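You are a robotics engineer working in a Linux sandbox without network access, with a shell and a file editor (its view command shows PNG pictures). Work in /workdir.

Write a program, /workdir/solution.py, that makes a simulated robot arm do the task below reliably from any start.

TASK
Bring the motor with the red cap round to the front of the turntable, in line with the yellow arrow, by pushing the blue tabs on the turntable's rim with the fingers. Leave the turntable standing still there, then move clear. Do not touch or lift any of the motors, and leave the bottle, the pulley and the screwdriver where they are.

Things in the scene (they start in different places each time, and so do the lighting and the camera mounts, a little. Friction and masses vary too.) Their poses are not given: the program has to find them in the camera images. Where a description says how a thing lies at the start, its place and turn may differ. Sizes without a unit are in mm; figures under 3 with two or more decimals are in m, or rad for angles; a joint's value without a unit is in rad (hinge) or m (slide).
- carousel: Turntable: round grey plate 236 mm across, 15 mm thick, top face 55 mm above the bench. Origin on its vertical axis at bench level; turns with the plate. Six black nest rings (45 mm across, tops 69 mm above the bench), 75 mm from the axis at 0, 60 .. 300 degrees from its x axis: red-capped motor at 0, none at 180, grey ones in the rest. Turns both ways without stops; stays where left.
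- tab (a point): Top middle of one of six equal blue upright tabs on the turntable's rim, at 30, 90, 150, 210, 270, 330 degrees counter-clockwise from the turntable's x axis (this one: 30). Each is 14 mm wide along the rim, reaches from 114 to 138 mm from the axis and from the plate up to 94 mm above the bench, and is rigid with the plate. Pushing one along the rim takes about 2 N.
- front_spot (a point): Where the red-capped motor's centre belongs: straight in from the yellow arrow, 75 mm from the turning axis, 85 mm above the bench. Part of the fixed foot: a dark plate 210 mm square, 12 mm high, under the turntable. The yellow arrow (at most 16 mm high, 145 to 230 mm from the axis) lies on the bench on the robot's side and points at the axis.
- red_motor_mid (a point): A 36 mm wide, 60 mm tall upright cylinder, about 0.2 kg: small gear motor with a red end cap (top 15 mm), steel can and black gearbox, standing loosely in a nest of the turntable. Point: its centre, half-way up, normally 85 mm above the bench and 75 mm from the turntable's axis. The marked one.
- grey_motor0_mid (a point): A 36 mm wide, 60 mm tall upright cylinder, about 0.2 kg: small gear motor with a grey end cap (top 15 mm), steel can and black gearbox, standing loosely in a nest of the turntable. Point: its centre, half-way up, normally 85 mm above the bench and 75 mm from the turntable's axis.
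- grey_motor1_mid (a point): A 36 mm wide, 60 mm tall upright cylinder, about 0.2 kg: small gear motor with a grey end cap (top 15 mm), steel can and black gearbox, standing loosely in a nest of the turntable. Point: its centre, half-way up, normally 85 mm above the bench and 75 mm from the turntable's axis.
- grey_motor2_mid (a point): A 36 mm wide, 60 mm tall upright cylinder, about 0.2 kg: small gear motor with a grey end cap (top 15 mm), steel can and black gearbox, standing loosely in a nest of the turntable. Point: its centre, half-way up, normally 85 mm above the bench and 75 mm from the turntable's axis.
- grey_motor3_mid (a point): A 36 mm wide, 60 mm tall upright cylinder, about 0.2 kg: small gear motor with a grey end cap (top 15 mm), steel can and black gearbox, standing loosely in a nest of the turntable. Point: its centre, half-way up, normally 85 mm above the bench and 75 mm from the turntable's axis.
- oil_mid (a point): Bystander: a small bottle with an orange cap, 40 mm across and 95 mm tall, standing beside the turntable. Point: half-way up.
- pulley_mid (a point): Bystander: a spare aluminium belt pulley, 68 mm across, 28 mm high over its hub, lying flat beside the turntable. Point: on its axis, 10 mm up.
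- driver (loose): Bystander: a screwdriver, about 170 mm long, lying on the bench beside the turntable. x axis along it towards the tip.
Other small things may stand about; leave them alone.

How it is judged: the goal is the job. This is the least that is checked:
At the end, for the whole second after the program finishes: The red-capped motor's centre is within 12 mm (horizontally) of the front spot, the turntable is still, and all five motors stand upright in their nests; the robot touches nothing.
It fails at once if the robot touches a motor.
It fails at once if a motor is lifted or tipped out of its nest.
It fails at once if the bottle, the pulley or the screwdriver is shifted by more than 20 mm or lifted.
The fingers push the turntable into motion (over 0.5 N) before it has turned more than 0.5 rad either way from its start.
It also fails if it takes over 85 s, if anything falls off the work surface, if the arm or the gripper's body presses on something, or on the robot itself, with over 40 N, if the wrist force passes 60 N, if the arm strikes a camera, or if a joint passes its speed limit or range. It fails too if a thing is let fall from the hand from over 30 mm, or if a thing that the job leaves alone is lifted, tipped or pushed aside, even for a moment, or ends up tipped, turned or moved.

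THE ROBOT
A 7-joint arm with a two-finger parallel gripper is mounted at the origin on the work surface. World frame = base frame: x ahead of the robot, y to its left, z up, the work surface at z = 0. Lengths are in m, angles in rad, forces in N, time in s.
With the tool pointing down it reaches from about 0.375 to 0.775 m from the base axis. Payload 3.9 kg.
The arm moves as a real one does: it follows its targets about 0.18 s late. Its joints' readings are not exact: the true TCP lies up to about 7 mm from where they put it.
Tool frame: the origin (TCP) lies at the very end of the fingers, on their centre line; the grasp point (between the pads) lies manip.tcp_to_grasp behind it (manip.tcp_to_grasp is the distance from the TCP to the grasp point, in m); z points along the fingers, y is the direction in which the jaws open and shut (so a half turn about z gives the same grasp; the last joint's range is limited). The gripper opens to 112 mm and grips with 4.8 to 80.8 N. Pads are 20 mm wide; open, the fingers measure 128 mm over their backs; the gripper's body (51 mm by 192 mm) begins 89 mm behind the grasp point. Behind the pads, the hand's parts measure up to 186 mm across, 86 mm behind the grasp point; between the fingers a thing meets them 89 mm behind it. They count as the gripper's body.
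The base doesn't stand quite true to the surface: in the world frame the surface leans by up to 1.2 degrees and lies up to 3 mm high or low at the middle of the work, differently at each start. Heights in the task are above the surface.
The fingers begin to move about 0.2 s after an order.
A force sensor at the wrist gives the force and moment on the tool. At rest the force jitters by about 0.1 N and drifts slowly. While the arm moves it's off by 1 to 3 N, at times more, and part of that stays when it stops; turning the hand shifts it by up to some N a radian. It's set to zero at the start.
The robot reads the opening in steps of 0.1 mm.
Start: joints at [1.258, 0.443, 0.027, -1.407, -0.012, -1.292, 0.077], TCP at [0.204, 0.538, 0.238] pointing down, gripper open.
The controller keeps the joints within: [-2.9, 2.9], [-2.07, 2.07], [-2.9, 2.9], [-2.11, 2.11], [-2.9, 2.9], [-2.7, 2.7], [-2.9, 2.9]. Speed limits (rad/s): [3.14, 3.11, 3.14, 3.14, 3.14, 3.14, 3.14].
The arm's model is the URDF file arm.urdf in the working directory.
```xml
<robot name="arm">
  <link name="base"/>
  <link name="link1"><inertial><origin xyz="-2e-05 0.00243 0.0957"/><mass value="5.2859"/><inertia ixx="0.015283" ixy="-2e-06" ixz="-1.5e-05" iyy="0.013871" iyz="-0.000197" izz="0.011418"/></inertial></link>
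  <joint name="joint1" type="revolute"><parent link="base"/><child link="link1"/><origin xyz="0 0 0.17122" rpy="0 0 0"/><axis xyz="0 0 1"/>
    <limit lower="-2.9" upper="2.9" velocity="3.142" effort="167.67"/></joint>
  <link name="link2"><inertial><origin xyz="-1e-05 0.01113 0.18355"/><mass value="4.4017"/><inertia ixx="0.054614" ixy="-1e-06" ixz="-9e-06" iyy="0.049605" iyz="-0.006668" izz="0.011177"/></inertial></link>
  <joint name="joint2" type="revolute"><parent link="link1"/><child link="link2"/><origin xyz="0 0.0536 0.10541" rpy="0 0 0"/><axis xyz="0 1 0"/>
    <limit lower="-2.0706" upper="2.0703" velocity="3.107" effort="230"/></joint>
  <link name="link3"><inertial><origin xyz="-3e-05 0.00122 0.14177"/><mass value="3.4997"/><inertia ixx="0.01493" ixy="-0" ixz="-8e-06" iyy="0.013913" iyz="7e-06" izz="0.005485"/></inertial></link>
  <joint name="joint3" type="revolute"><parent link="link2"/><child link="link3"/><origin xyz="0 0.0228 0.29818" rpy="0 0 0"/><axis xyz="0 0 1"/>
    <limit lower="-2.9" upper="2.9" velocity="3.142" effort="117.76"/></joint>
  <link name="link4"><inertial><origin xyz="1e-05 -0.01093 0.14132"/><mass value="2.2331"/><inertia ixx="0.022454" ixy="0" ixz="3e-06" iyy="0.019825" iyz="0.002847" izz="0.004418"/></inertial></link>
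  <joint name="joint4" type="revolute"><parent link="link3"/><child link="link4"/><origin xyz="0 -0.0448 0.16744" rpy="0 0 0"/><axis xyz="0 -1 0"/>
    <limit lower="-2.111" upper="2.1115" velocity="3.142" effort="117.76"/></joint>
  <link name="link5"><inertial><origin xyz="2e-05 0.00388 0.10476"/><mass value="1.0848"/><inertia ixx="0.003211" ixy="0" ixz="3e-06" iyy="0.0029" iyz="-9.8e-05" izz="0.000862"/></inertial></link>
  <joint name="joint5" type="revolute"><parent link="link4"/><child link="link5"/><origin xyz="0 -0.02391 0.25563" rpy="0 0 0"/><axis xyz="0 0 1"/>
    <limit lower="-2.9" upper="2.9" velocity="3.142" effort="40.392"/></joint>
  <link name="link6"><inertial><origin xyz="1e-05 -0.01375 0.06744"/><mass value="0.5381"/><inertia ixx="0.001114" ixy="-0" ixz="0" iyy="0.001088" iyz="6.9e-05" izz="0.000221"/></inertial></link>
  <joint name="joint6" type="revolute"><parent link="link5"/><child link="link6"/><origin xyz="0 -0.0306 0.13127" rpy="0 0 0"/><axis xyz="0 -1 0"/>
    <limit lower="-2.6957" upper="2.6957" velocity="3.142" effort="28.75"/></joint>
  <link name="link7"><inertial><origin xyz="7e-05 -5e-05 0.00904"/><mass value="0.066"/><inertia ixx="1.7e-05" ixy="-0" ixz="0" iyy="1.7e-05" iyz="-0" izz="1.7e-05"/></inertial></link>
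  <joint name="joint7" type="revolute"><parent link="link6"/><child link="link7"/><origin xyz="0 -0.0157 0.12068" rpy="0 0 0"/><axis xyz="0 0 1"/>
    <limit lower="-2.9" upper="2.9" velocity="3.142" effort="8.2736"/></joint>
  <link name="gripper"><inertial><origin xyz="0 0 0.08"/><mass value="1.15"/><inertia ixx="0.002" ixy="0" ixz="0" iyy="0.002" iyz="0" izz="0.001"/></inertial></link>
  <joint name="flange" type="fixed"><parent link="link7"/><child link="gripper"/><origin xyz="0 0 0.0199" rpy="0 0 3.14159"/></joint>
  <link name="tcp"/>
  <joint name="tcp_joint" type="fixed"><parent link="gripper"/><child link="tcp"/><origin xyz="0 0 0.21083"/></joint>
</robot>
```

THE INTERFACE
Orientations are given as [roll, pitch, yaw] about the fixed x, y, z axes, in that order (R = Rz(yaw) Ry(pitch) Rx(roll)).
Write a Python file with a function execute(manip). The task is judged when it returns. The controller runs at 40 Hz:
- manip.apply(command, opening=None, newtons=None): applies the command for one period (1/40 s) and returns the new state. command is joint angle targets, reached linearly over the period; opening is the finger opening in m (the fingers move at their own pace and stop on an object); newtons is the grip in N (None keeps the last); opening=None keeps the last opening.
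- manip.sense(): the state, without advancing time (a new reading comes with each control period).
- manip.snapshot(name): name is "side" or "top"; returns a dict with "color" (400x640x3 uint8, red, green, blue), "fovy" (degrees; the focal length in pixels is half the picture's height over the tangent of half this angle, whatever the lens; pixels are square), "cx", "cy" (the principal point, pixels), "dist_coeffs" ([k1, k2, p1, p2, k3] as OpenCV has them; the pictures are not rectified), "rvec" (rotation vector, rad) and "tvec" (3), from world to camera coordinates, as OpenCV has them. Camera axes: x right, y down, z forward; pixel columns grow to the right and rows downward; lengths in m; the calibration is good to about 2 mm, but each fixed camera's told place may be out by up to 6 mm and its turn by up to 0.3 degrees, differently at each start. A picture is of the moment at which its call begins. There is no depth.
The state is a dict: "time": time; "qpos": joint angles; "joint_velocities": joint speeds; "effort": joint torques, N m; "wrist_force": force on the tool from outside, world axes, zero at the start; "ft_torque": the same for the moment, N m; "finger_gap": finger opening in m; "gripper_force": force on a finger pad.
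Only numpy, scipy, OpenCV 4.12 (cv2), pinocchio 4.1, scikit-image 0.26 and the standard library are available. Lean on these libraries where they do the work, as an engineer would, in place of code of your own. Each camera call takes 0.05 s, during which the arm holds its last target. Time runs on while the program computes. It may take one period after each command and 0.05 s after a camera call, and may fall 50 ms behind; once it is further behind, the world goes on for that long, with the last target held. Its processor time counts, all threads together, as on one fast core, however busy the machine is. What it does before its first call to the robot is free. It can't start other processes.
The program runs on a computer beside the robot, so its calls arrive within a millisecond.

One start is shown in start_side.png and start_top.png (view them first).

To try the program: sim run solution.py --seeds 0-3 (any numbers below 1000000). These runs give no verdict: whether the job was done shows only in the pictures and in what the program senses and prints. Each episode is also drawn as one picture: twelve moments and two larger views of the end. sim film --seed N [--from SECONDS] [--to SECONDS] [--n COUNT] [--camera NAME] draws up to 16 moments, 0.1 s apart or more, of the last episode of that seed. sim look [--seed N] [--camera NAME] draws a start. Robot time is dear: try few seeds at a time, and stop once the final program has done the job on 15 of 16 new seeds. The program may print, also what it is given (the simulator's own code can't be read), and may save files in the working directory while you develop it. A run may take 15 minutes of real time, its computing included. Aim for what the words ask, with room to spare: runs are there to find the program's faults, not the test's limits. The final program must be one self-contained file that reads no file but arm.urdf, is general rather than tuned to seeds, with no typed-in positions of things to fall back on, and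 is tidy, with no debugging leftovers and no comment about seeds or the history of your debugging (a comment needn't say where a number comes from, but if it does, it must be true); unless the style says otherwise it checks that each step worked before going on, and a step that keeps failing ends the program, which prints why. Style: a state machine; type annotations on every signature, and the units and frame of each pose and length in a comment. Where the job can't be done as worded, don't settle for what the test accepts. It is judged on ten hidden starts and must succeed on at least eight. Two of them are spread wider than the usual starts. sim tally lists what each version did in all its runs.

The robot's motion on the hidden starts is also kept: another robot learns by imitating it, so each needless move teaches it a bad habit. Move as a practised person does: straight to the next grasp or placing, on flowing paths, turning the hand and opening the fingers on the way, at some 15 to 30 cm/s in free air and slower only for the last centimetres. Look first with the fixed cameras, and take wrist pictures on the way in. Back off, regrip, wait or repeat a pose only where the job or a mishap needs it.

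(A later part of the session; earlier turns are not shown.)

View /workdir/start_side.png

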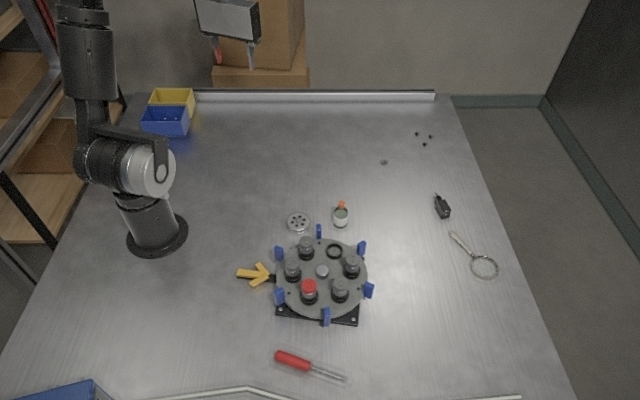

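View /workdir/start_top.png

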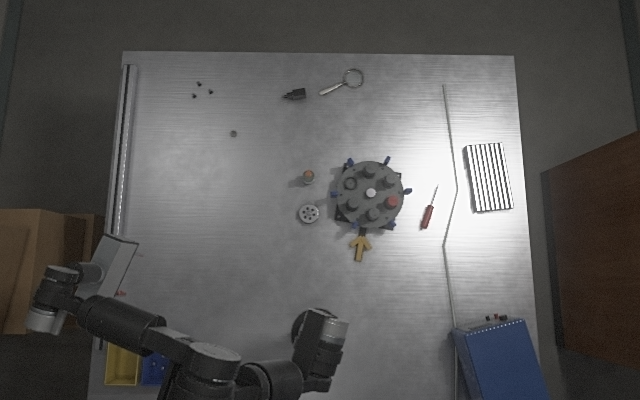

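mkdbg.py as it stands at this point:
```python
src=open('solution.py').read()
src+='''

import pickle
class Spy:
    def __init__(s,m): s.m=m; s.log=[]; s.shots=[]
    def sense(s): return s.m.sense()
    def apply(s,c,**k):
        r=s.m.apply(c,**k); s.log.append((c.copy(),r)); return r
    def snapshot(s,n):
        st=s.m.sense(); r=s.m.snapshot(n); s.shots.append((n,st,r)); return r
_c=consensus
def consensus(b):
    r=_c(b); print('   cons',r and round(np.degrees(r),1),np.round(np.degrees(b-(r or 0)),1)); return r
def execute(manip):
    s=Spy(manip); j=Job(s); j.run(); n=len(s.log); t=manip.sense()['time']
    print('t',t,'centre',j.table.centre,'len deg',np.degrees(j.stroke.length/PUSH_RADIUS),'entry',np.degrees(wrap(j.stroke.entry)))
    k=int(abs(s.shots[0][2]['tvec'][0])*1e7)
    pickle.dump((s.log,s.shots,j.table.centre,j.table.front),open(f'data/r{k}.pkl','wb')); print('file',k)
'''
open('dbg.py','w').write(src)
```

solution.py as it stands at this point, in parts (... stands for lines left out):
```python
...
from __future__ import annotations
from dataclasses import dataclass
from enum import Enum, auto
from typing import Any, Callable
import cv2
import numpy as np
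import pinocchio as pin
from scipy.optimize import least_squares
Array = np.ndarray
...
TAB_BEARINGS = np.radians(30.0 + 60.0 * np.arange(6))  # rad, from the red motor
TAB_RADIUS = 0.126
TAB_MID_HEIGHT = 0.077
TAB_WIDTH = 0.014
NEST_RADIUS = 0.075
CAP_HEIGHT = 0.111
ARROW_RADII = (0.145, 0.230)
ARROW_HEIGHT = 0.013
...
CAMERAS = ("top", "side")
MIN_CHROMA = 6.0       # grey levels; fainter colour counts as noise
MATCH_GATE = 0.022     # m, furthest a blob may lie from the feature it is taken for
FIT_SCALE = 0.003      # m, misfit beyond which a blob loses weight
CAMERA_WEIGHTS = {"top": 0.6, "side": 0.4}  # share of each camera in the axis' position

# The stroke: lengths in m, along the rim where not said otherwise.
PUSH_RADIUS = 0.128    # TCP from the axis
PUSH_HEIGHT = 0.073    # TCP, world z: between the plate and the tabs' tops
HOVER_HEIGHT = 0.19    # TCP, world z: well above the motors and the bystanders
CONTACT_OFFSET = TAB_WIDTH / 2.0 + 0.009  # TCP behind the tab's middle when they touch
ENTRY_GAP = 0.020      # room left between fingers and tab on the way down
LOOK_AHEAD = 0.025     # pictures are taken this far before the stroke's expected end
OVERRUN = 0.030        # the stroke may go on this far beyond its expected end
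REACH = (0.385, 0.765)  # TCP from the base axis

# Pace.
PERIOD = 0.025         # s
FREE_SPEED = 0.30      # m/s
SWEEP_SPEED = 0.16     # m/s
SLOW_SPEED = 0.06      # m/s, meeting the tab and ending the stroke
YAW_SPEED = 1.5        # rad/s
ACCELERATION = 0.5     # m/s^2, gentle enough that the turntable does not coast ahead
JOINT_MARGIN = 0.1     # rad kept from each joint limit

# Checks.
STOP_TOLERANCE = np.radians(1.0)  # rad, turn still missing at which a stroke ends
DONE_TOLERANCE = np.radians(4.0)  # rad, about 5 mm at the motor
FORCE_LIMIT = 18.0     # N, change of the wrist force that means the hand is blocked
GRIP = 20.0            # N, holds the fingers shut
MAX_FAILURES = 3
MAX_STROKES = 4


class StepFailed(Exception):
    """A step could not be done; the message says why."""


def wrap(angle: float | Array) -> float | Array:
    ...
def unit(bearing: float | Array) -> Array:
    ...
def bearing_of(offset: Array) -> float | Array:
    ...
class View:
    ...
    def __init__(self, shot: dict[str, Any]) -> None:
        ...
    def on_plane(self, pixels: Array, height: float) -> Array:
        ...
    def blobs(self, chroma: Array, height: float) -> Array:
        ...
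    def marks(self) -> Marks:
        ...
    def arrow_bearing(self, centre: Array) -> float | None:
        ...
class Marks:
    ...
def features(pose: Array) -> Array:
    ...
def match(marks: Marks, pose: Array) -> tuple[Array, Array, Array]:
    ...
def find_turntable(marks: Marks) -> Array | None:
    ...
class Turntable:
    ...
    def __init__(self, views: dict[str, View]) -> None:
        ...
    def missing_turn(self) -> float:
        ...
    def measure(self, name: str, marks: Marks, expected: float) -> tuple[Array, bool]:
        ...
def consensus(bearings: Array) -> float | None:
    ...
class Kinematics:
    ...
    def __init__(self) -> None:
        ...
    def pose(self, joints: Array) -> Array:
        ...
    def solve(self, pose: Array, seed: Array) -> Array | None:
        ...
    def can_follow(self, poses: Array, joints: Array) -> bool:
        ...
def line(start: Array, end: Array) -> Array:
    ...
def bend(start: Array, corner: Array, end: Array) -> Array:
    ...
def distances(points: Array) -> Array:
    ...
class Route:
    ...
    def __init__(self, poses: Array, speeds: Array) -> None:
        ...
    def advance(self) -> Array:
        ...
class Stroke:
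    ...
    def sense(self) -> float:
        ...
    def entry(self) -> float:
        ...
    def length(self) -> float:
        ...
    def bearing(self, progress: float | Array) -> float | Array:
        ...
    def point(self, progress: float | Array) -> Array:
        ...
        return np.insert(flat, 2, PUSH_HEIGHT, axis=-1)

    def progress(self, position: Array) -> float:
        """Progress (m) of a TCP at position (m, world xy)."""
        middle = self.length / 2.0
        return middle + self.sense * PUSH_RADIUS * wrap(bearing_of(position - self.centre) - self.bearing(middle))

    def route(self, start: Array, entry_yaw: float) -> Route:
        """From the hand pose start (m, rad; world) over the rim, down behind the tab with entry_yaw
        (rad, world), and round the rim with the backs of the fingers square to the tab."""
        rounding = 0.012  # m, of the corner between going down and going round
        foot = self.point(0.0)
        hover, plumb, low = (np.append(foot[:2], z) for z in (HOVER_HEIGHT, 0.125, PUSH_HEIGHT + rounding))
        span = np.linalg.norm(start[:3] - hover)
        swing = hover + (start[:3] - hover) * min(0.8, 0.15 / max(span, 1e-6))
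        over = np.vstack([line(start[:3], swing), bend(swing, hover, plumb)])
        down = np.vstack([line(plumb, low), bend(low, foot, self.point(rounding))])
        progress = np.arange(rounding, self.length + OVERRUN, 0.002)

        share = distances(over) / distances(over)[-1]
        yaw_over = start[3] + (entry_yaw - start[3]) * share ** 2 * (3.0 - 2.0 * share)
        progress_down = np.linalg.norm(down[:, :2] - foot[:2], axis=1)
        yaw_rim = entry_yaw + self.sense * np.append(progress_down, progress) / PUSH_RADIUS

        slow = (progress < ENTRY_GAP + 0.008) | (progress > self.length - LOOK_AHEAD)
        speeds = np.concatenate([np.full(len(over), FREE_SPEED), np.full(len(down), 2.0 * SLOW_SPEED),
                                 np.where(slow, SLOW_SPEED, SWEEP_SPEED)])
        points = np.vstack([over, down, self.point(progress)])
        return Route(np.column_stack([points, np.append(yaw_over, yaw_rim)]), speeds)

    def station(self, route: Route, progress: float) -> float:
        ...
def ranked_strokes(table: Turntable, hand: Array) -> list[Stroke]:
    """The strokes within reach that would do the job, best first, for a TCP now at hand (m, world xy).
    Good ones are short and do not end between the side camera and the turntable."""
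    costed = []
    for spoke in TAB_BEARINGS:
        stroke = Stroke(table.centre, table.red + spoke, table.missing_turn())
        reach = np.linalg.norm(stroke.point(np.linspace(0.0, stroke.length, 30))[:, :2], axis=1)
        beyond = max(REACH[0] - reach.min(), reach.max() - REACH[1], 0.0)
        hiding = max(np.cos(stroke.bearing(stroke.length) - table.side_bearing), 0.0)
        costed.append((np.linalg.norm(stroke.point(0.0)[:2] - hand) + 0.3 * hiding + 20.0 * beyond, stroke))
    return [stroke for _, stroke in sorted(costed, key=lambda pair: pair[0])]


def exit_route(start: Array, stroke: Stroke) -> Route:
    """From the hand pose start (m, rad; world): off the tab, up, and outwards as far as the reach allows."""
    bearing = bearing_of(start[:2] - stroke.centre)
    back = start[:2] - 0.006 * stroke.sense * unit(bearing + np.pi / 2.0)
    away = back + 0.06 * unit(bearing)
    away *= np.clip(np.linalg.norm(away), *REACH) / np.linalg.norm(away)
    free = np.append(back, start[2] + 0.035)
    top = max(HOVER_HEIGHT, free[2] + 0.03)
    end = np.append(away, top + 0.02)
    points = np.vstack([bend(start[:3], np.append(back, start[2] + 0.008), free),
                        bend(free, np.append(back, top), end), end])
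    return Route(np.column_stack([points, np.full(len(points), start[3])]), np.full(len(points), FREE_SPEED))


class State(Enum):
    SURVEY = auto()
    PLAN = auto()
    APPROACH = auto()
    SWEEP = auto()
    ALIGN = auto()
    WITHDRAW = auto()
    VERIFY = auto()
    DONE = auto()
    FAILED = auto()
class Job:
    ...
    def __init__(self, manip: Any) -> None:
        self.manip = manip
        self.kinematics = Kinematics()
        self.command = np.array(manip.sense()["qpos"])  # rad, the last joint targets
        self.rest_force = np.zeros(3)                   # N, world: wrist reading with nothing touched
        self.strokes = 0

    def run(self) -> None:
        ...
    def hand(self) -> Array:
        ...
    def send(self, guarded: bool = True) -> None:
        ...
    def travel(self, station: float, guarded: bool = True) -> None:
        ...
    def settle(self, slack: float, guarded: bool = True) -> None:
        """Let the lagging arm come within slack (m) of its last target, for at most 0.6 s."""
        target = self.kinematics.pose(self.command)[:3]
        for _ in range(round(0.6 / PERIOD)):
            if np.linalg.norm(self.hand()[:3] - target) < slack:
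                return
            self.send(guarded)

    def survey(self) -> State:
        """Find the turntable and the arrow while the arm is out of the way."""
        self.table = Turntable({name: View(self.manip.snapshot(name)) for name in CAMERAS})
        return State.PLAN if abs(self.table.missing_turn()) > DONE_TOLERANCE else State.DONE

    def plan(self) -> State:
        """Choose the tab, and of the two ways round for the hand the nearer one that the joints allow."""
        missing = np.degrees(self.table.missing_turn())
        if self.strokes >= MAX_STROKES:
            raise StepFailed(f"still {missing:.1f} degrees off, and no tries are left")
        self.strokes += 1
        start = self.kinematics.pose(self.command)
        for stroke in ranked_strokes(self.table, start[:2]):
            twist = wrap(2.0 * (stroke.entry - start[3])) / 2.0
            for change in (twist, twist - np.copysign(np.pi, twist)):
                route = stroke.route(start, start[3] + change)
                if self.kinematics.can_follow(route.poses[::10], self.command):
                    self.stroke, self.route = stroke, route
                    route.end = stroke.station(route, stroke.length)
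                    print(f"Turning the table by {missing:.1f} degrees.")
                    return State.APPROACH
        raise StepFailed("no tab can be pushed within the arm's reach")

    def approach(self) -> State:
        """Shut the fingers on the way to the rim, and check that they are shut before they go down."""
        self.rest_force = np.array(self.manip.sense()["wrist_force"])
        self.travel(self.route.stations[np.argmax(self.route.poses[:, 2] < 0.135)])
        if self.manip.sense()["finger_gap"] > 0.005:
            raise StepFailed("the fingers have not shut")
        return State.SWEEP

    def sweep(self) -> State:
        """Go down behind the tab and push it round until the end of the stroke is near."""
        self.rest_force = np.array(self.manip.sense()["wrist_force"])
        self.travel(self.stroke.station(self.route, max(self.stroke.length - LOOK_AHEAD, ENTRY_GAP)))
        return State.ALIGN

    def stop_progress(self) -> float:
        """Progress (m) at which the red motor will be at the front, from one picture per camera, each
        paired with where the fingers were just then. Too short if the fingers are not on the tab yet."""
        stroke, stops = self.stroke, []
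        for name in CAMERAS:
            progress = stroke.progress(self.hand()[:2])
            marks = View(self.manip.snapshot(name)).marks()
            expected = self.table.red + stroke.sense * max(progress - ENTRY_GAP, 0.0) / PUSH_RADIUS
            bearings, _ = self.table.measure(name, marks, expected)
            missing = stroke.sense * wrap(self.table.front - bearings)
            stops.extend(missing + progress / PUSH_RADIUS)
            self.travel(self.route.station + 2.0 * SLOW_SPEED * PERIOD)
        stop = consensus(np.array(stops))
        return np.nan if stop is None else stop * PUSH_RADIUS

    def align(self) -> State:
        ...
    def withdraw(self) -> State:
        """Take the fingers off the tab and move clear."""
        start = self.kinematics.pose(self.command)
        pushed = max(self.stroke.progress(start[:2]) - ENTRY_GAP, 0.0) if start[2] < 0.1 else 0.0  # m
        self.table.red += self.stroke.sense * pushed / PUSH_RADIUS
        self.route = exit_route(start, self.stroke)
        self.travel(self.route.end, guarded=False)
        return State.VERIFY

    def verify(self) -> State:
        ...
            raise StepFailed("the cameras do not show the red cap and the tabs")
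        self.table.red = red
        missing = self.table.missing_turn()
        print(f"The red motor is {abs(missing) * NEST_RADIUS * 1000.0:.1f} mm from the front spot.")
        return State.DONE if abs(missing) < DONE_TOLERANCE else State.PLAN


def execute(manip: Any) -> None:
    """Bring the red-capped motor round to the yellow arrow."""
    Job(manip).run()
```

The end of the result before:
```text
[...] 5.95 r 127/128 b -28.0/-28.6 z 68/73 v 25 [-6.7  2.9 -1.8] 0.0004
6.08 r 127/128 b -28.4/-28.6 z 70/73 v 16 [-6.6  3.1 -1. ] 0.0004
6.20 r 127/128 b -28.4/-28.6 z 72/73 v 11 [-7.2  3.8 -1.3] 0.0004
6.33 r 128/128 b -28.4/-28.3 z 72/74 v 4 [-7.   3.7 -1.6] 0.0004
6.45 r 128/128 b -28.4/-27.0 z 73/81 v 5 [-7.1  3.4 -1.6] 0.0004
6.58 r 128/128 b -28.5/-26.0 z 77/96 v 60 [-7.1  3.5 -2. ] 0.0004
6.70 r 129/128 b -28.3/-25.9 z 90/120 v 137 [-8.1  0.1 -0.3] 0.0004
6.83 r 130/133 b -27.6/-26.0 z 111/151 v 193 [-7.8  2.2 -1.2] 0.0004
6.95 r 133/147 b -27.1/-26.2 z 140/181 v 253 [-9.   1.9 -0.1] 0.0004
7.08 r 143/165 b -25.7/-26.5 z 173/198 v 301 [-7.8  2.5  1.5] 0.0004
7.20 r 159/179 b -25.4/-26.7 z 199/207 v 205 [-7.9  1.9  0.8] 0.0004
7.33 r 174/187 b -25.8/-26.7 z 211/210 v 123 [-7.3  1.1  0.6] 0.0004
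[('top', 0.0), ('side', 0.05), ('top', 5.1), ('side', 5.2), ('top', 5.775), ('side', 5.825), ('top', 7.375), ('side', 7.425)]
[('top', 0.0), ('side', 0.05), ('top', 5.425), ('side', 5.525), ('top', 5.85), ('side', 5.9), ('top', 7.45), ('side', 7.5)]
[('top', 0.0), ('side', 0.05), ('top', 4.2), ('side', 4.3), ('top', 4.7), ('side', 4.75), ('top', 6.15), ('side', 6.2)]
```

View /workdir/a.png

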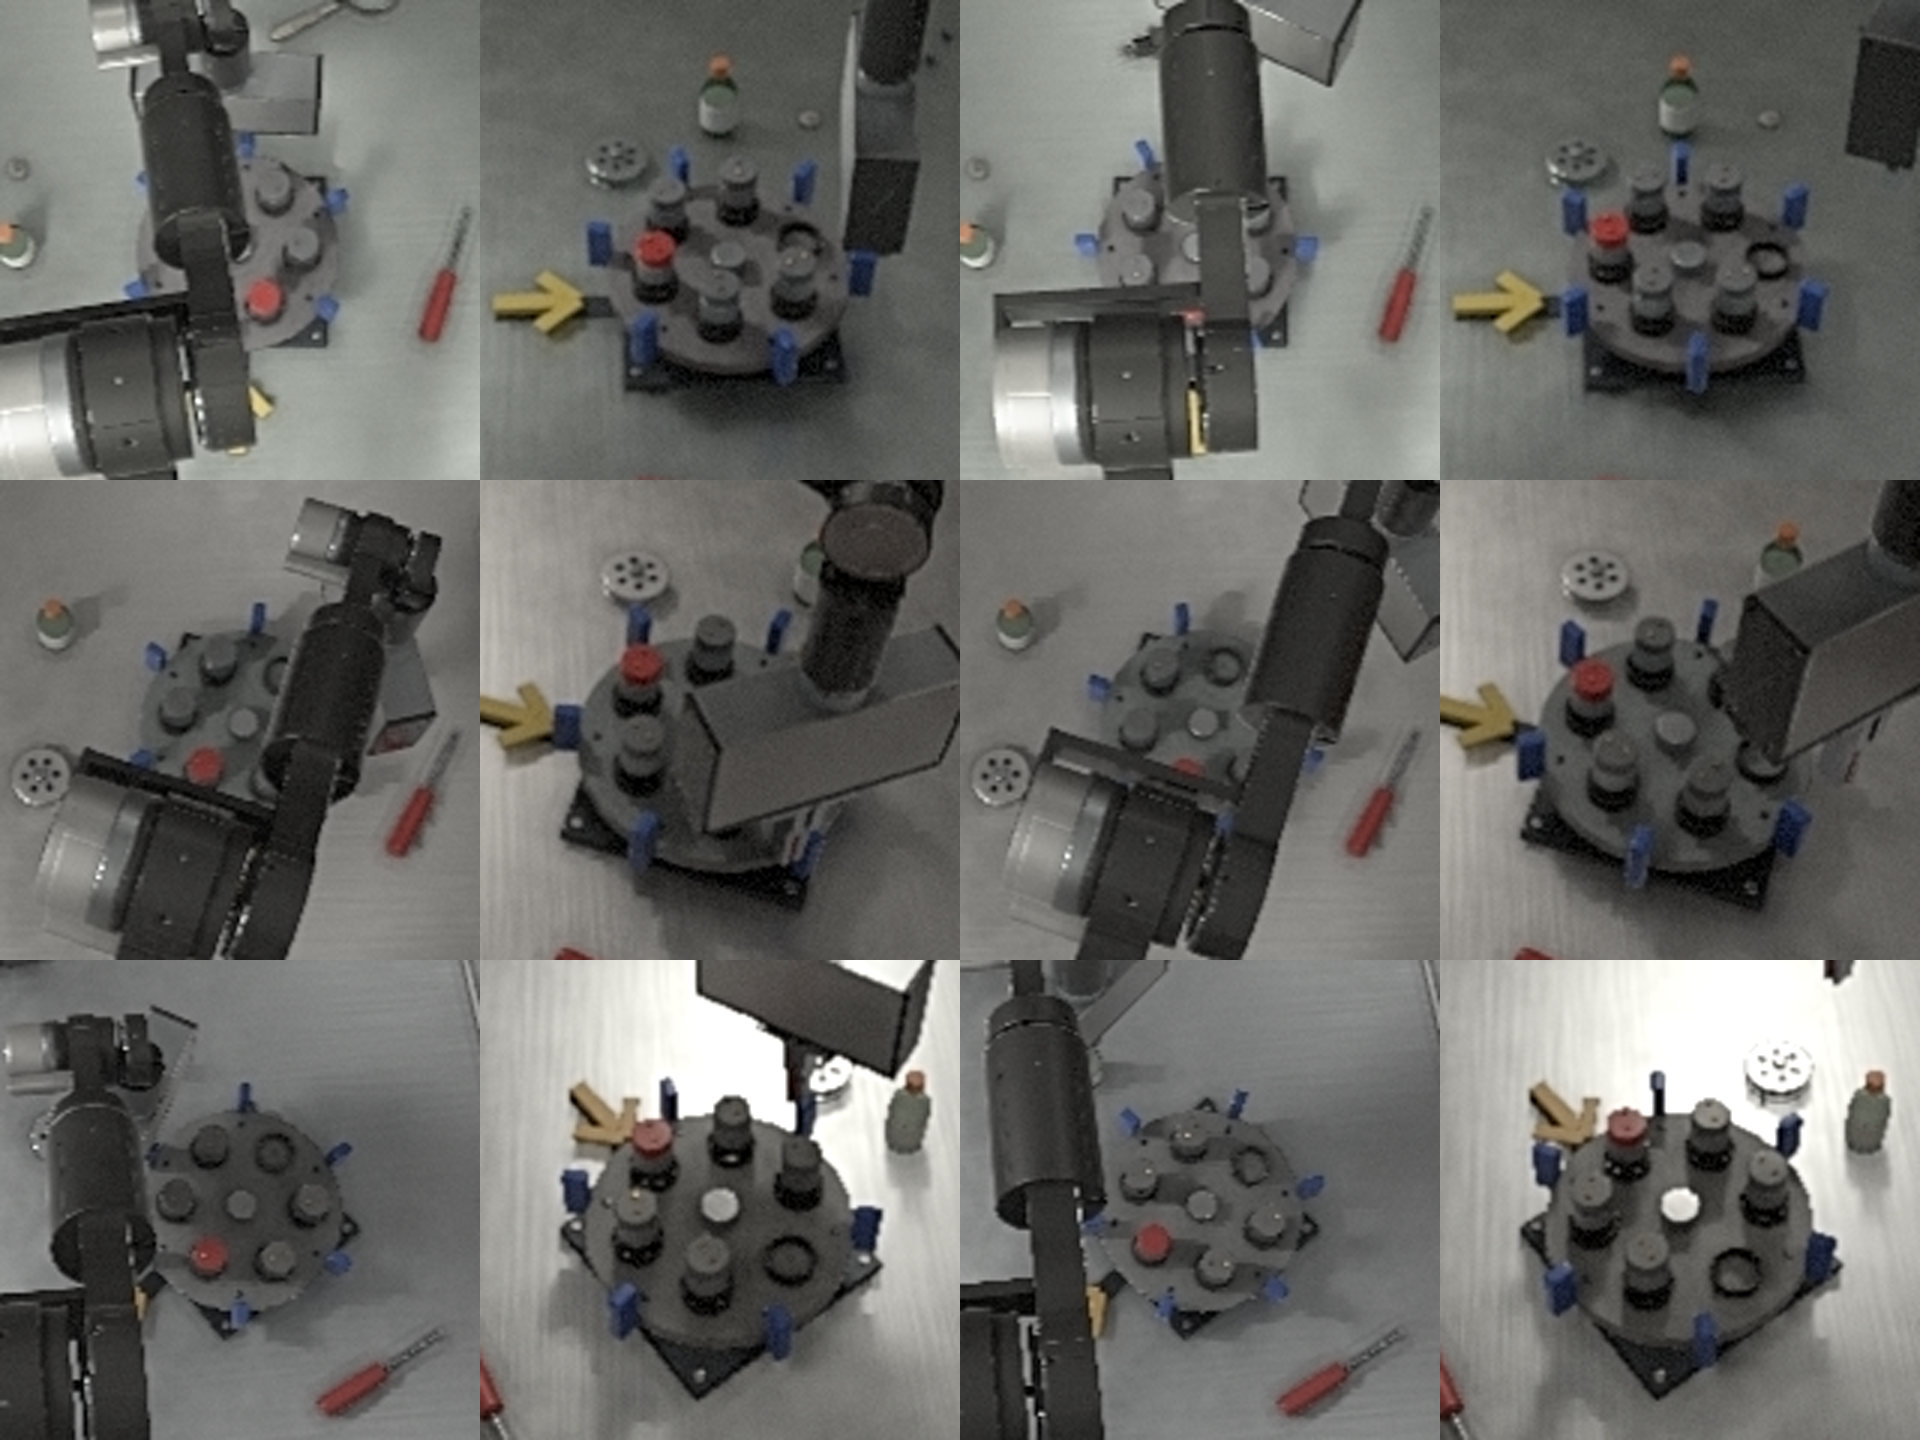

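```bash
cd /workdir; python - <<'E'
s=open('solution.py').read()
def rep(a,b):
    global s
    assert s.count(a)==1,a
    s=s.replace(a,b)
rep("PUSH_HEIGHT = 0.073 ","PUSH_HEIGHT = 0.076 ")
rep("CONTACT_OFFSET =","SAFE_HEIGHT = 0.135    # TCP, world z: lower than this only along the rim\nCONTACT_OFFSET =")
rep("FORCE_LIMIT = 18.0     # N, change of the wrist force that means the hand is blocked\n",
    "FORCE_LIMIT = 15.0     # N, rise of the wrist force that means the hand is blocked\nFORCE_MEMORY = 1.0     # s, time constant with which the force baseline follows the sensor's drift\n")
rep("MAX_FAILURES = 3\n","MAX_FAILURES = 3       # of any one step\nMAX_LOOKS = 8          # per stroke\n")
rep('''    """The strokes within reach that would do the job, best first, for a TCP now at hand (m, world xy).
    Good ones are short and do not end between the side camera and the turntable."""''',
'''    """The strokes that would do the job, one per tab, best first, for a TCP now at hand (m, world xy).
    Good ones begin nearby, stay within reach and do not end between the side camera and the turntable."""''')
rep("    DONE = auto()\n","    ABORT = auto()\n    DONE = auto()\n")
a=s.index("        self.rest_force = np.zeros(3)"); b=s.index("    def survey(")
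s=s[:a]+'''        self.baseline = np.zeros(3)                     # N, world: the wrist force's slow part
        self.strokes = 0
        self.cap_followed = False                       # the cap was seen near the end of the last stroke

    def run(self) -> None:
        """Step through the states until the job is done or a step keeps failing."""
        # For each state: its step, and the state to go on from if the step fails.
        steps: dict[State, tuple[Callable[[], State], State]] = {
            State.SURVEY: (self.survey, State.SURVEY),
            State.PLAN: (self.plan, State.ABORT),
            State.APPROACH: (self.approach, State.WITHDRAW),
            State.SWEEP: (self.sweep, State.WITHDRAW),
            State.ALIGN: (self.align, State.WITHDRAW),
            State.WITHDRAW: (self.withdraw, State.FAILED),
            State.VERIFY: (self.verify, State.WITHDRAW),
            State.ABORT: (self.abort, State.FAILED),
        }
        failures = dict.fromkeys(steps, 0)
        state = State.SURVEY
        while state in steps:
            step, fallback = steps[state]
            try:
                state = step()
            except StepFailed as reason:
                print(f"{state.name} failed: {reason}.")
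                failures[state] += 1
                state = fallback if failures[state] < MAX_FAILURES else State.ABORT
        print("Done: the red motor is at the front." if state is State.DONE else "Gave up.")

    def hand(self) -> Array:
        """Hand pose (m, rad; world) by the joint readings."""
        return self.kinematics.pose(np.array(self.manip.sense()["qpos"]))

    def send(self, guarded: bool = True) -> None:
        """Hold or move to self.command for one period; if guarded, stop at once when the hand is blocked."""
        reading = self.manip.apply(self.command, opening=0.0, newtons=GRIP)
        rise = reading["wrist_force"] - self.baseline  # N, world
        self.baseline += rise * PERIOD / FORCE_MEMORY
        if guarded and np.linalg.norm(rise) > FORCE_LIMIT:
            self.command = np.array(reading["qpos"])
            raise StepFailed(f"the hand met {np.linalg.norm(rise):.0f} N")

    def travel(self, station: float, guarded: bool = True) -> None:
        """Follow the route until the command has come to station (m along it), or to its end."""
        while self.route.station < min(station, self.route.end) - 1e-6:
            joints = self.kinematics.solve(self.route.advance(), self.command)
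            if joints is None:
                raise StepFailed("the path leaves the arm's reach")
            self.command = joints
            self.send(guarded)

    def finish_route(self) -> None:
        """Push on to the route's end, and let the lagging arm come within 3 mm of it along the rim."""
        self.travel(self.route.end)
        target = self.stroke.progress(self.kinematics.pose(self.command)[:2])  # m
        for _ in range(round(0.5 / PERIOD)):
            if target - self.stroke.progress(self.hand()[:2]) < 0.003:
                return
            self.send()

'''+s[b:]
rep("        self.strokes += 1\n","        self.strokes += 1\n        self.cap_followed = False\n")
rep("        start = self.kinematics.pose(self.command)\n        for stroke","        start = self.kinematics.pose(self.command)  # m, rad; world\n        for stroke")
rep('''        self.rest_force = np.array(self.manip.sense()["wrist_force"])
        self.travel(self.route.stations[np.argmax(self.route.poses[:, 2] < 0.135)])''','''        self.travel(self.route.stations[np.argmax(self.route.poses[:, 2] < SAFE_HEIGHT)])''')
rep('''        self.rest_force = np.array(self.manip.sense()["wrist_force"])\n''','')
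a=s.index("    def stop_progress("); b=s.index("def execute(")
s=s[:a]+'''    def stop_progress(self) -> float | None:
        """Progress (m) at which the red motor will be at the front, from one picture per camera, each
        paired with where the fingers were just then. It falls short while the fingers are not on the
        tab yet, and is None if the pictures do not tell."""
        stroke, stops = self.stroke, []
        for name in CAMERAS:
            progress = stroke.progress(self.hand()[:2])  # m
            marks = View(self.manip.snapshot(name)).marks()
            bearings, cap = self.table.measure(name, marks, self.table.red + stroke.turned(progress))
            self.cap_followed |= cap
            stops.extend(progress / PUSH_RADIUS + stroke.sense * wrap(self.table.front - bearings))  # rad
            self.travel(self.route.station + 2.0 * SLOW_SPEED * PERIOD)
        stop = consensus(np.array(stops))
        return None if stop is None else stop * PUSH_RADIUS

    def align(self) -> State:
        """Finish the stroke by sight: the first look sets its end, the next ones confirm or extend it."""
        for look in range(MAX_LOOKS):
            stop = self.stop_progress()
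            if stop is not None:
                if stop > self.stroke.length + OVERRUN:
                    raise StepFailed("the turntable has not followed the fingers")
                self.route.end = min(self.stroke.station(self.route, stop), self.route.stations[-1])
            if look > 0 and self.route.end - self.route.station < STOP_TOLERANCE * PUSH_RADIUS:
                return State.WITHDRAW
            self.finish_route()
        raise StepFailed("the red motor does not come to the front")

    def withdraw(self) -> State:
        """Take the fingers off the tab and move clear."""
        start = self.kinematics.pose(self.command)  # m, rad; world
        if start[2] < SAFE_HEIGHT:
            self.table.red += self.stroke.turned(self.stroke.progress(start[:2]))
        self.route = exit_route(start, self.stroke)
        self.travel(self.route.end, guarded=False)
        return State.VERIFY

    def verify(self) -> State:
        """See where the red motor has come to rest now that the hand is clear."""
        seen = [self.table.measure(name, View(self.manip.snapshot(name)).marks(), self.table.red)
                for name in CAMERAS]
        red = consensus(np.concatenate([bearings for bearings, _ in seen]))  # rad, world
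        if red is None or not (self.cap_followed or any(cap for _, cap in seen)):
            raise StepFailed("the cameras do not show the red cap and the tabs")
        self.table.red = red
        missing = self.table.missing_turn()
        print(f"The red motor is {abs(missing) * NEST_RADIUS * 1000.0:.1f} mm from the front spot.")
        return State.DONE if abs(missing) < DONE_TOLERANCE else State.PLAN

    def abort(self) -> State:
        """End the job with the hand clear of the turntable."""
        if self.strokes and self.hand()[2] < SAFE_HEIGHT:
            self.withdraw()
        return State.FAILED


'''+s[b:]
rep('''    def route(self, start''','''    def turned(self, progress: float) -> float:
        """How far (rad, counter-clockwise) the turntable should have turned at progress (m)."""
        return self.sense * max(progress - ENTRY_GAP, 0.0) / PUSH_RADIUS

    def route(self, start''')
rep("        foot = self.point(0.0)\n","        # Waypoints: m, world xyz.\n        foot = self.point(0.0)\n")
rep("(HOVER_HEIGHT, 0.125, PUSH_HEIGHT + rounding))","(HOVER_HEIGHT, SAFE_HEIGHT, PUSH_HEIGHT + rounding))")
rep("    back = start[:2] - 0.006","    # Waypoints: m, world xy or xyz.\n    back = start[:2] - 0.006")
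open('solution.py','w').write(s)
E
python mkdbg.py
# mishap tests: forced overshoot / forced undershoot of the first stroke, and a first stroke that misses the tab
python - <<'E'
s=open('dbg.py').read()
s=s.replace("s=Spy(manip); j=Job(s); j.run()","""s=Spy(manip); j=Job(s); al=j.align; pl=j.plan
    mode=int(abs(manip.snapshot('top')['tvec'][0])*1e7)
    def plan():
        global PUSH_HEIGHT
        PUSH_HEIGHT=0.112 if (mode==368791 and j.strokes==0) else 0.076
        return pl()
    def align():
        if j.strokes==1 and mode!=368791:
            j.table.front+=j.stroke.sense*0.1; r=al(); j.table.front-=j.stroke.sense*0.1; return r
        return al()
    j.align=align; j.plan=plan; j.run()""")
open('dbg2.py','w').write(s)
E
sim run dbg2.py --seeds 1-2
```

```text
seed 1: ran (12.05 s)
  peaks (forces smoothed over 0.04 s; joint_speed as a share of its limit): {'wrist_N': 3.67, 'joint_speed': 0.53}
  printed:
    Turning the table by -154.9 degrees.
       cons 173.0 [ 0.5  2.   0.4  0.2  0.3  0.6 -1.2  0.9 -1.4 -1.2  0.5 -0.5 -1. ]
       cons 171.1 [ 1.   1.   0.2 -1.1 -0.1 -1.1  0.6 -0.7]
       cons -189.8 [ 0.6  0.9  0.3 -1.1  0.2 -0.5 -0.4  0.6 -0.6]
    The red motor is 9.8 mm from the front spot.
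    Turning the table by 7.5 degrees.
       cons 11.4 [-0.1 -0.9  0.2 -0.4 -0.6  1.3 -0.6  0.7 -0.6  0.8]
       cons 11.3 [-0.4  0.  -0.7 -0.7  1.7  0.2 -0.6 -0.6  1. ]
       cons -181.4 [ 0.5 -0.2  0.7  0.6  0.3 -0.4  0.4 -1.8  0.2  0.7  0.4 -1.3]
    The red motor is 1.3 mm from the front spot.
    Done: the red motor is at the front.
    t 10.75 centre [0.57138624 0.04716414] len deg 16.42462052569037 entry 4.073168243830923
    file 271910
seed 2: ran (11.55 s)
  peaks (forces smoothed over 0.04 s; joint_speed as a share of its limit): {'wrist_N': 3.45, 'joint_speed': 0.36}
  printed:
    Turning the table by -55.5 degrees.
       cons None [ 98.8  99.   98.3  98.4  99.1  98.6 105.4 105.1 103.8 104.4 104.5 106.8]
       cons 119.0 [-0.2  0.4 -0.4 -0.4  0.2 -0.4  0.2  0.9 -0.3 -0.2  0.4  2.5]
    ALIGN failed: the turntable has not followed the fingers.
       cons 179.4 [-0.2 -0.2 -0.4 -0.5  0.1 -0.5  0.7  0.3 -0.7 -0.8 -0.1  2. ]
    The red motor is 73.1 mm from the front spot.
    Turning the table by -55.8 degrees.
       cons 68.7 [-0.3 -0.3 -0.5  1.5 -0.6  9.6 -1.2  0.  -4.8 -0.   0.   1.4]
       cons 69.7 [-0.2 -0.2 -1.   1.1 -0.8 -8.3 -0.8 -0.   1.8]
       cons 124.6 [ 0.  -0.3 -0.6  4.9 -0.3  1.  -0.9 -1.  -0.4  0.4  2.1]
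    The red motor is 1.4 mm from the front spot.
    Done: the red motor is at the front.
    t 10.25 centre [ 0.50279478 -0.15852535] len deg 64.76852032330122 entry 45.522595148833396
    file 368791
seed 1 drawn, picture: /workdir/pics/film_21_1.png
seed 2 drawn, picture: /workdir/pics/film_21_2.png
2 run
```

```bash
cd /workdir; sim run solution.py --seeds 100-107
```

```text
seed 100: ran (7.65 s)
  peaks (forces smoothed over 0.04 s; joint_speed as a share of its limit): {'wrist_N': 3.68, 'joint_speed': 0.47}
  printed:
    Turning the table by 65.4 degrees.
    The red motor is 0.1 mm from the front spot.
    Done: the red motor is at the front.
seed 101: ran (8.3 s)
  peaks (forces smoothed over 0.04 s; joint_speed as a share of its limit): {'wrist_N': 3.41, 'joint_speed': 0.42}
  printed:
    Turning the table by -142.0 degrees.
    The red motor is 0.1 mm from the front spot.
    Done: the red motor is at the front.
seed 102: ran (8.82 s)
  peaks (forces smoothed over 0.04 s; joint_speed as a share of its limit): {'wrist_N': 4.0, 'joint_speed': 0.5}
  printed:
    Turning the table by 161.7 degrees.
    The red motor is 1.2 mm from the front spot.
    Done: the red motor is at the front.
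seed 103: ran (9.57 s)
  peaks (forces smoothed over 0.04 s; joint_speed as a share of its limit): {'wrist_N': 3.83, 'joint_speed': 0.43}
  printed:
    Turning the table by 134.8 degrees.
    The red motor is 0.6 mm from the front spot.
    Done: the red motor is at the front.
seed 104: ran (8.3 s)
  peaks (forces smoothed over 0.04 s; joint_speed as a share of its limit): {'wrist_N': 3.74, 'joint_speed': 0.6}
  printed:
    Turning the table by -155.8 degrees.
    The red motor is 2.1 mm from the front spot.
    Done: the red motor is at the front.
seed 105: ran (8.3 s)
  peaks (forces smoothed over 0.04 s; joint_speed as a share of its limit): {'wrist_N': 4.25, 'joint_speed': 0.51}
  printed:
    Turning the table by 169.1 degrees.
    The red motor is 0.1 mm from the front spot.
    Done: the red motor is at the front.
seed 106: ran (8.0 s)
  peaks (forces smoothed over 0.04 s; joint_speed as a share of its limit): {'wrist_N': 4.03, 'joint_speed': 0.44}
  printed:
    Turning the table by -93.5 degrees.
    The red motor is 1.1 mm from the front spot.
    Done: the red motor is at the front.
seed 107: ran (7.1 s)
  peaks (forces smoothed over 0.04 s; joint_speed as a share of its limit): {'wrist_N': 3.43, 'joint_speed': 0.4}
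  printed:
    Turning the table by 43.3 degrees.
    The red motor is 0.2 mm from the front spot.
    Done: the red motor is at the front.
seed 100 drawn, picture: /workdir/pics/film_29_100.png
seed 101 drawn, picture: /workdir/pics/film_29_101.png
seed 102 drawn, picture: /workdir/pics/film_29_102.png
seed 103 drawn, picture: /workdir/pics/film_29_103.png
seed 104 drawn, picture: /workdir/pics/film_29_104.png
seed 105 drawn, picture: /workdir/pics/film_29_105.png
seed 106 drawn, picture: /workdir/pics/film_29_106.png
seed 107 drawn, picture: /workdir/pics/film_29_107.png
8 run
```

```bash
cd /workdir; cat > mont.py <<'E'
import cv2,sys,glob,numpy as np
ims=[]
for s in range(int(sys.argv[1]),int(sys.argv[2])+1):
    im=cv2.imread(sorted(glob.glob(f'pics/film_*_{s}.png'))[-1])
    c=cv2.resize(im[780:1110,780:1120],None,fx=1.4,fy=1.4,interpolation=cv2.INTER_CUBIC); cv2.putText(c,str(s),(5,25),0,.8,(0,255,255),2); ims.append(c)
cv2.imwrite('a.png',np.vstack([np.hstack(ims[i:i+4]) for i in range(0,len(ims),4)]))
E
python mont.py 100 107; sim tally
```

View /workdir/a.png

View /workdir/pics/film_29_103.png

```text
version 1, grab.py: 2 runs, on seeds 0-1; peak wrist force 0 N, highest fall 0 mm, largest shift of a thing to be left alone 0 mm
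version 2, grab.py: 14 runs, on seeds 2-15; peak wrist force 0 N, highest fall 0 mm, largest shift of a thing to be left alone 0 mm
version 3, dbg.py: 3 runs, on seeds 0-2; peak wrist force 4 N, highest fall 0 mm, largest shift of a thing to be left alone 0 mm
version 4, dbg2.py: 2 runs, on seeds 1-2; peak wrist force 4 N, highest fall 0 mm, largest shift of a thing to be left alone 0 mm
version 5, solution.py as it stands: 8 runs, on seeds 100-107; peak wrist force 4 N, highest fall 0 mm, largest shift of a thing to be left alone 0 mm
```

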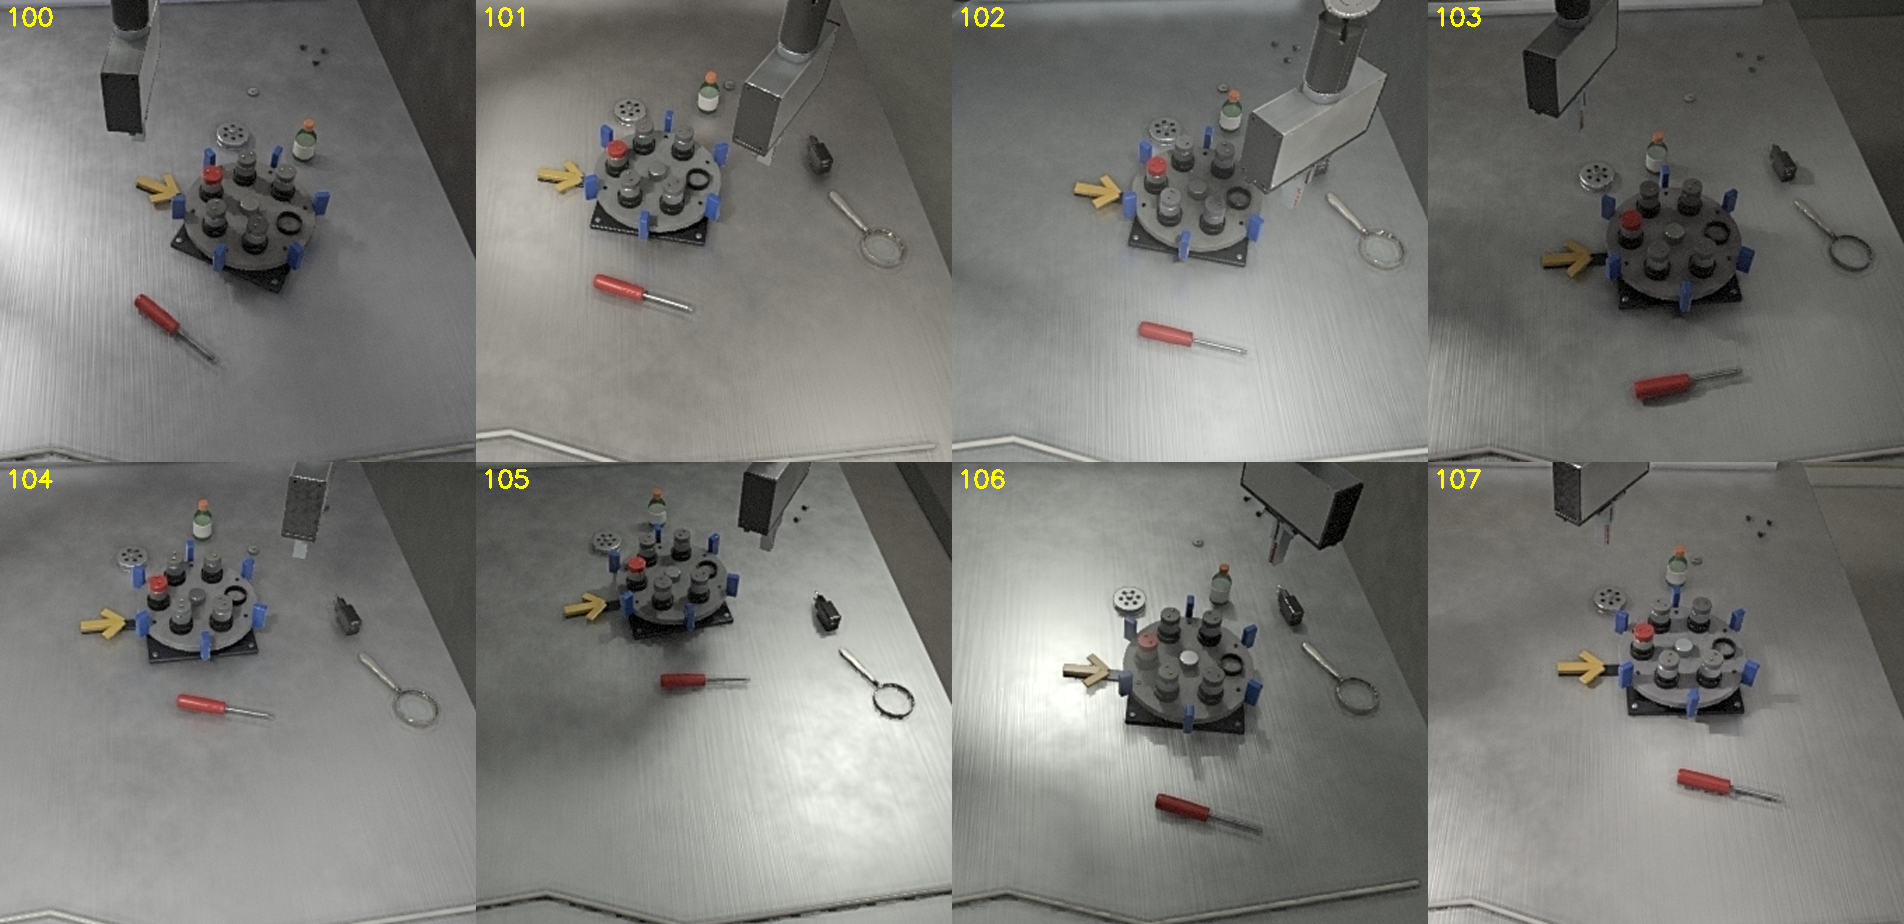

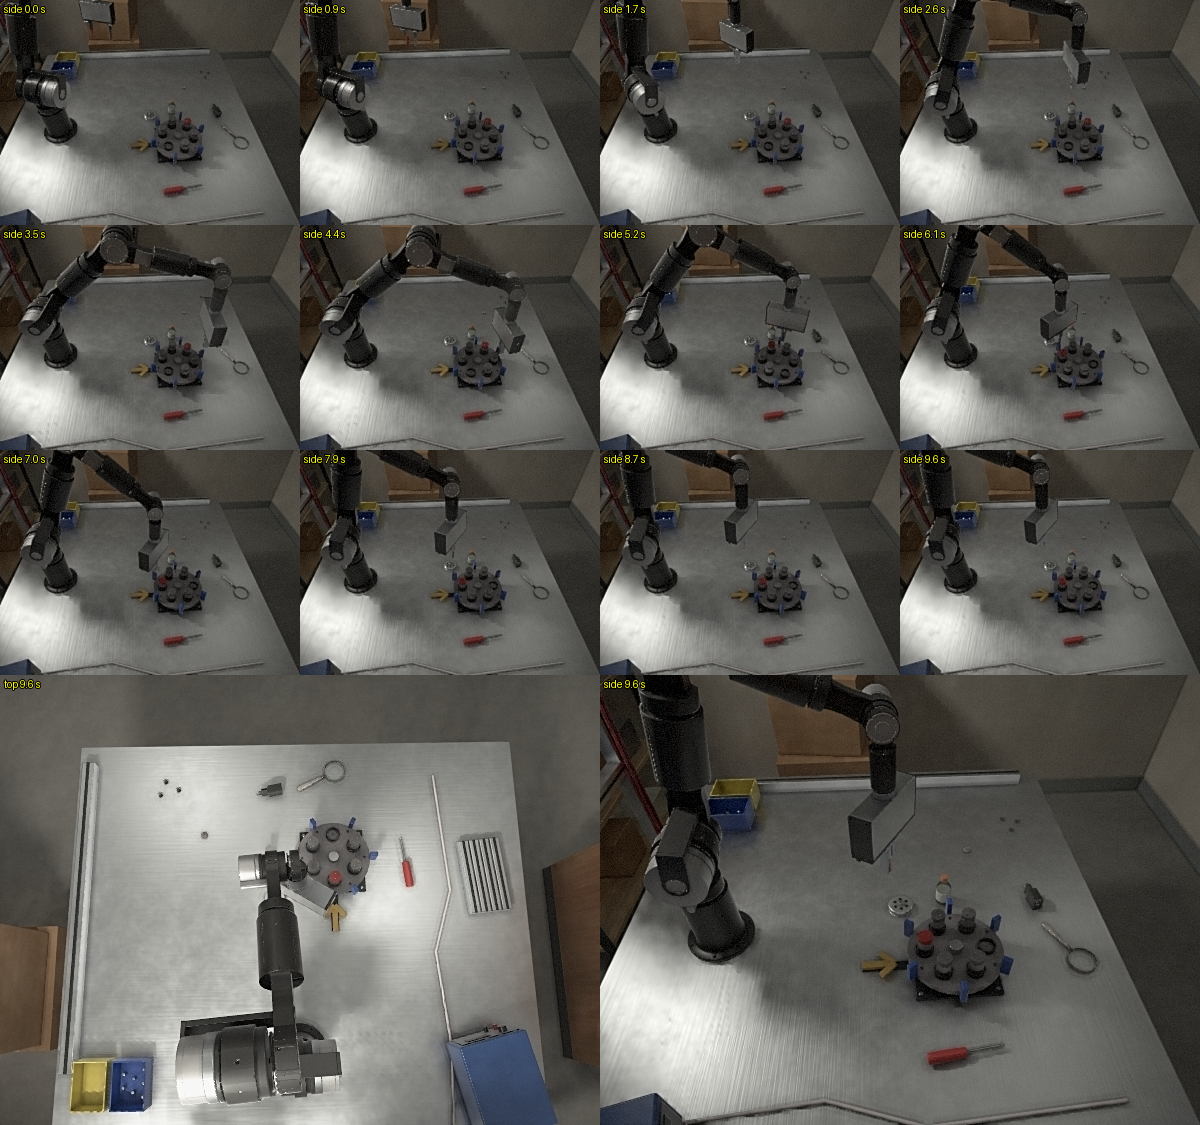

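```bash
cd /workdir; cat > t5.py <<'E'
import pickle,io,contextlib,types
from solution import *
d=pickle.load(open('data/s0.pkl','rb'))
class Fake:
    def __init__(s): s.q=d['s']['qpos'].copy(); s.Q=[s.q]
    def sense(s): return dict(qpos=s.q,wrist_force=np.zeros(3),finger_gap=0)
    def apply(s,c,**k): s.q=c; s.Q.append(c); return s.sense()
    def snapshot(s,n): return d[n]
rng=np.random.default_rng(0); f=Fake(); j=Job(f); j.survey(); T=j.table; bad=0; mx=np.zeros(7); vx=np.zeros(7)
for i in range(500):
    f=Fake(); j=Job(f); j.table=T
    T.centre=np.array([rng.uniform(.42,.72),rng.uniform(-.27,.27)]); T.front=np.pi+rng.uniform(-1.2,1.2); T.red=T.front+rng.choice([-1,1])*rng.uniform(.4,np.pi)
    turn=T.missing_turn()
    try:
        with contextlib.redirect_stdout(io.StringIO()): j.plan(); j.approach(); j.sweep(); j.travel(9); j.withdraw()
        Q=np.array(f.Q); mx=np.maximum(mx,np.abs(Q).max(0)); vx=np.maximum(vx,np.abs(np.diff(Q,axis=0)).max(0)*40)
        if np.abs(Q[:,3]).max()>2.06 or np.abs(np.diff(Q,axis=0)).max()*40>2.5: print('tight',T.centre,np.degrees(turn),np.abs(Q).max(0).round(2),(np.abs(np.diff(Q,axis=0)).max(0)*40).round(2))
    except StepFailed as e: bad+=1; print(T.centre.round(3),np.linalg.norm(T.centre).round(3),np.degrees(turn).round(),e)
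print(bad,mx.round(2),vx.round(2))
# degraded pictures
for name,fn in dict(dim=lambda a:a*.5,bright=lambda a:a*1.5,wash=lambda a:a*.5+70,noise=lambda a:a+rng.normal(0,6,a.shape),warm=lambda a:a*[1.15,1,.8],cold=lambda a:a*[.82,1,1.18]).items():
    e=[]
    for s in range(16):
        D=pickle.load(open(f'data/s{s}.pkl','rb')); t0=Turntable({n:View(D[n]) for n in CAMERAS})
        try:
            t=Turntable({n:View({**D[n],'color':np.clip(fn(D[n]['color'].astype(float)),0,255).astype(np.uint8)}) for n in CAMERAS})
            e.append([abs(np.degrees(wrap(t.missing_turn()-t0.missing_turn()))),np.linalg.norm(t.centre-t0.centre)*1e3,2-len(t.axes)])
        except StepFailed as x: print(name,s,x)
    print(name,np.max(e,0).round(1),np.sum(e,0)[2])
E
python t5.py
```

```text
[0.425 0.139] 0.447 169.0 no tab can be pushed within the arm's reach
[0.446 0.113] 0.46 148.0 no tab can be pushed within the arm's reach
[ 0.427 -0.182] 0.464 110.0 no tab can be pushed within the arm's reach
[0.425 0.043] 0.428 176.0 no tab can be pushed within the arm's reach
[ 0.478 -0.234] 0.532 152.0 no tab can be pushed within the arm's reach
[ 0.424 -0.009] 0.424 -164.0 no tab can be pushed within the arm's reach
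[0.428 0.09 ] 0.438 148.0 no tab can be pushed within the arm's reach
[ 0.465 -0.223] 0.515 163.0 no tab can be pushed within the arm's reach
[ 0.468 -0.079] 0.475 169.0 no tab can be pushed within the arm's reach
[0.427 0.085] 0.436 -158.0 no tab can be pushed within the arm's reach
[ 0.446 -0.028] 0.446 -157.0 no tab can be pushed within the arm's reach
[ 0.469 -0.111] 0.482 130.0 no tab can be pushed within the arm's reach
[ 0.435 -0.126] 0.453 110.0 no tab can be pushed within the arm's reach
[ 0.425 -0.2  ] 0.47 160.0 no tab can be pushed within the arm's reach
[0.429 0.108] 0.442 -126.0 no tab can be pushed within the arm's reach
[ 0.463 -0.165] 0.491 178.0 no tab can be pushed within the arm's reach
[ 0.476 -0.065] 0.481 166.0 no tab can be pushed within the arm's reach
[ 0.426 -0.15 ] 0.452 -163.0 no tab can be pushed within the arm's reach
[0.433 0.149] 0.458 -178.0 no tab can be pushed within the arm's reach
[ 0.423 -0.028] 0.424 -179.0 no tab can be pushed within the arm's reach
[ 0.476 -0.164] 0.503 171.0 no tab can be pushed within the arm's reach
[ 0.474 -0.185] 0.509 127.0 no tab can be pushed within the arm's reach
[ 0.444 -0.096] 0.455 -167.0 no tab can be pushed within the arm's reach
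[ 0.433 -0.11 ] 0.447 131.0 no tab can be pushed within the arm's reach
24 [1.26 1.13 0.03 2.01 0.03 1.63 2.76] [0.81 0.69 0.   1.11 0.02 0.77 2.1 ]
dim [0.1 0.2 0. ] 0.0
bright [0.2 0.4 0. ] 0.0
wash [0.1 0.4 0. ] 0.0
noise [0.4 0.8 0. ] 0.0
warm [0.  0.2 0. ] 0.0
cold [0.  0.2 0. ] 0.0
```

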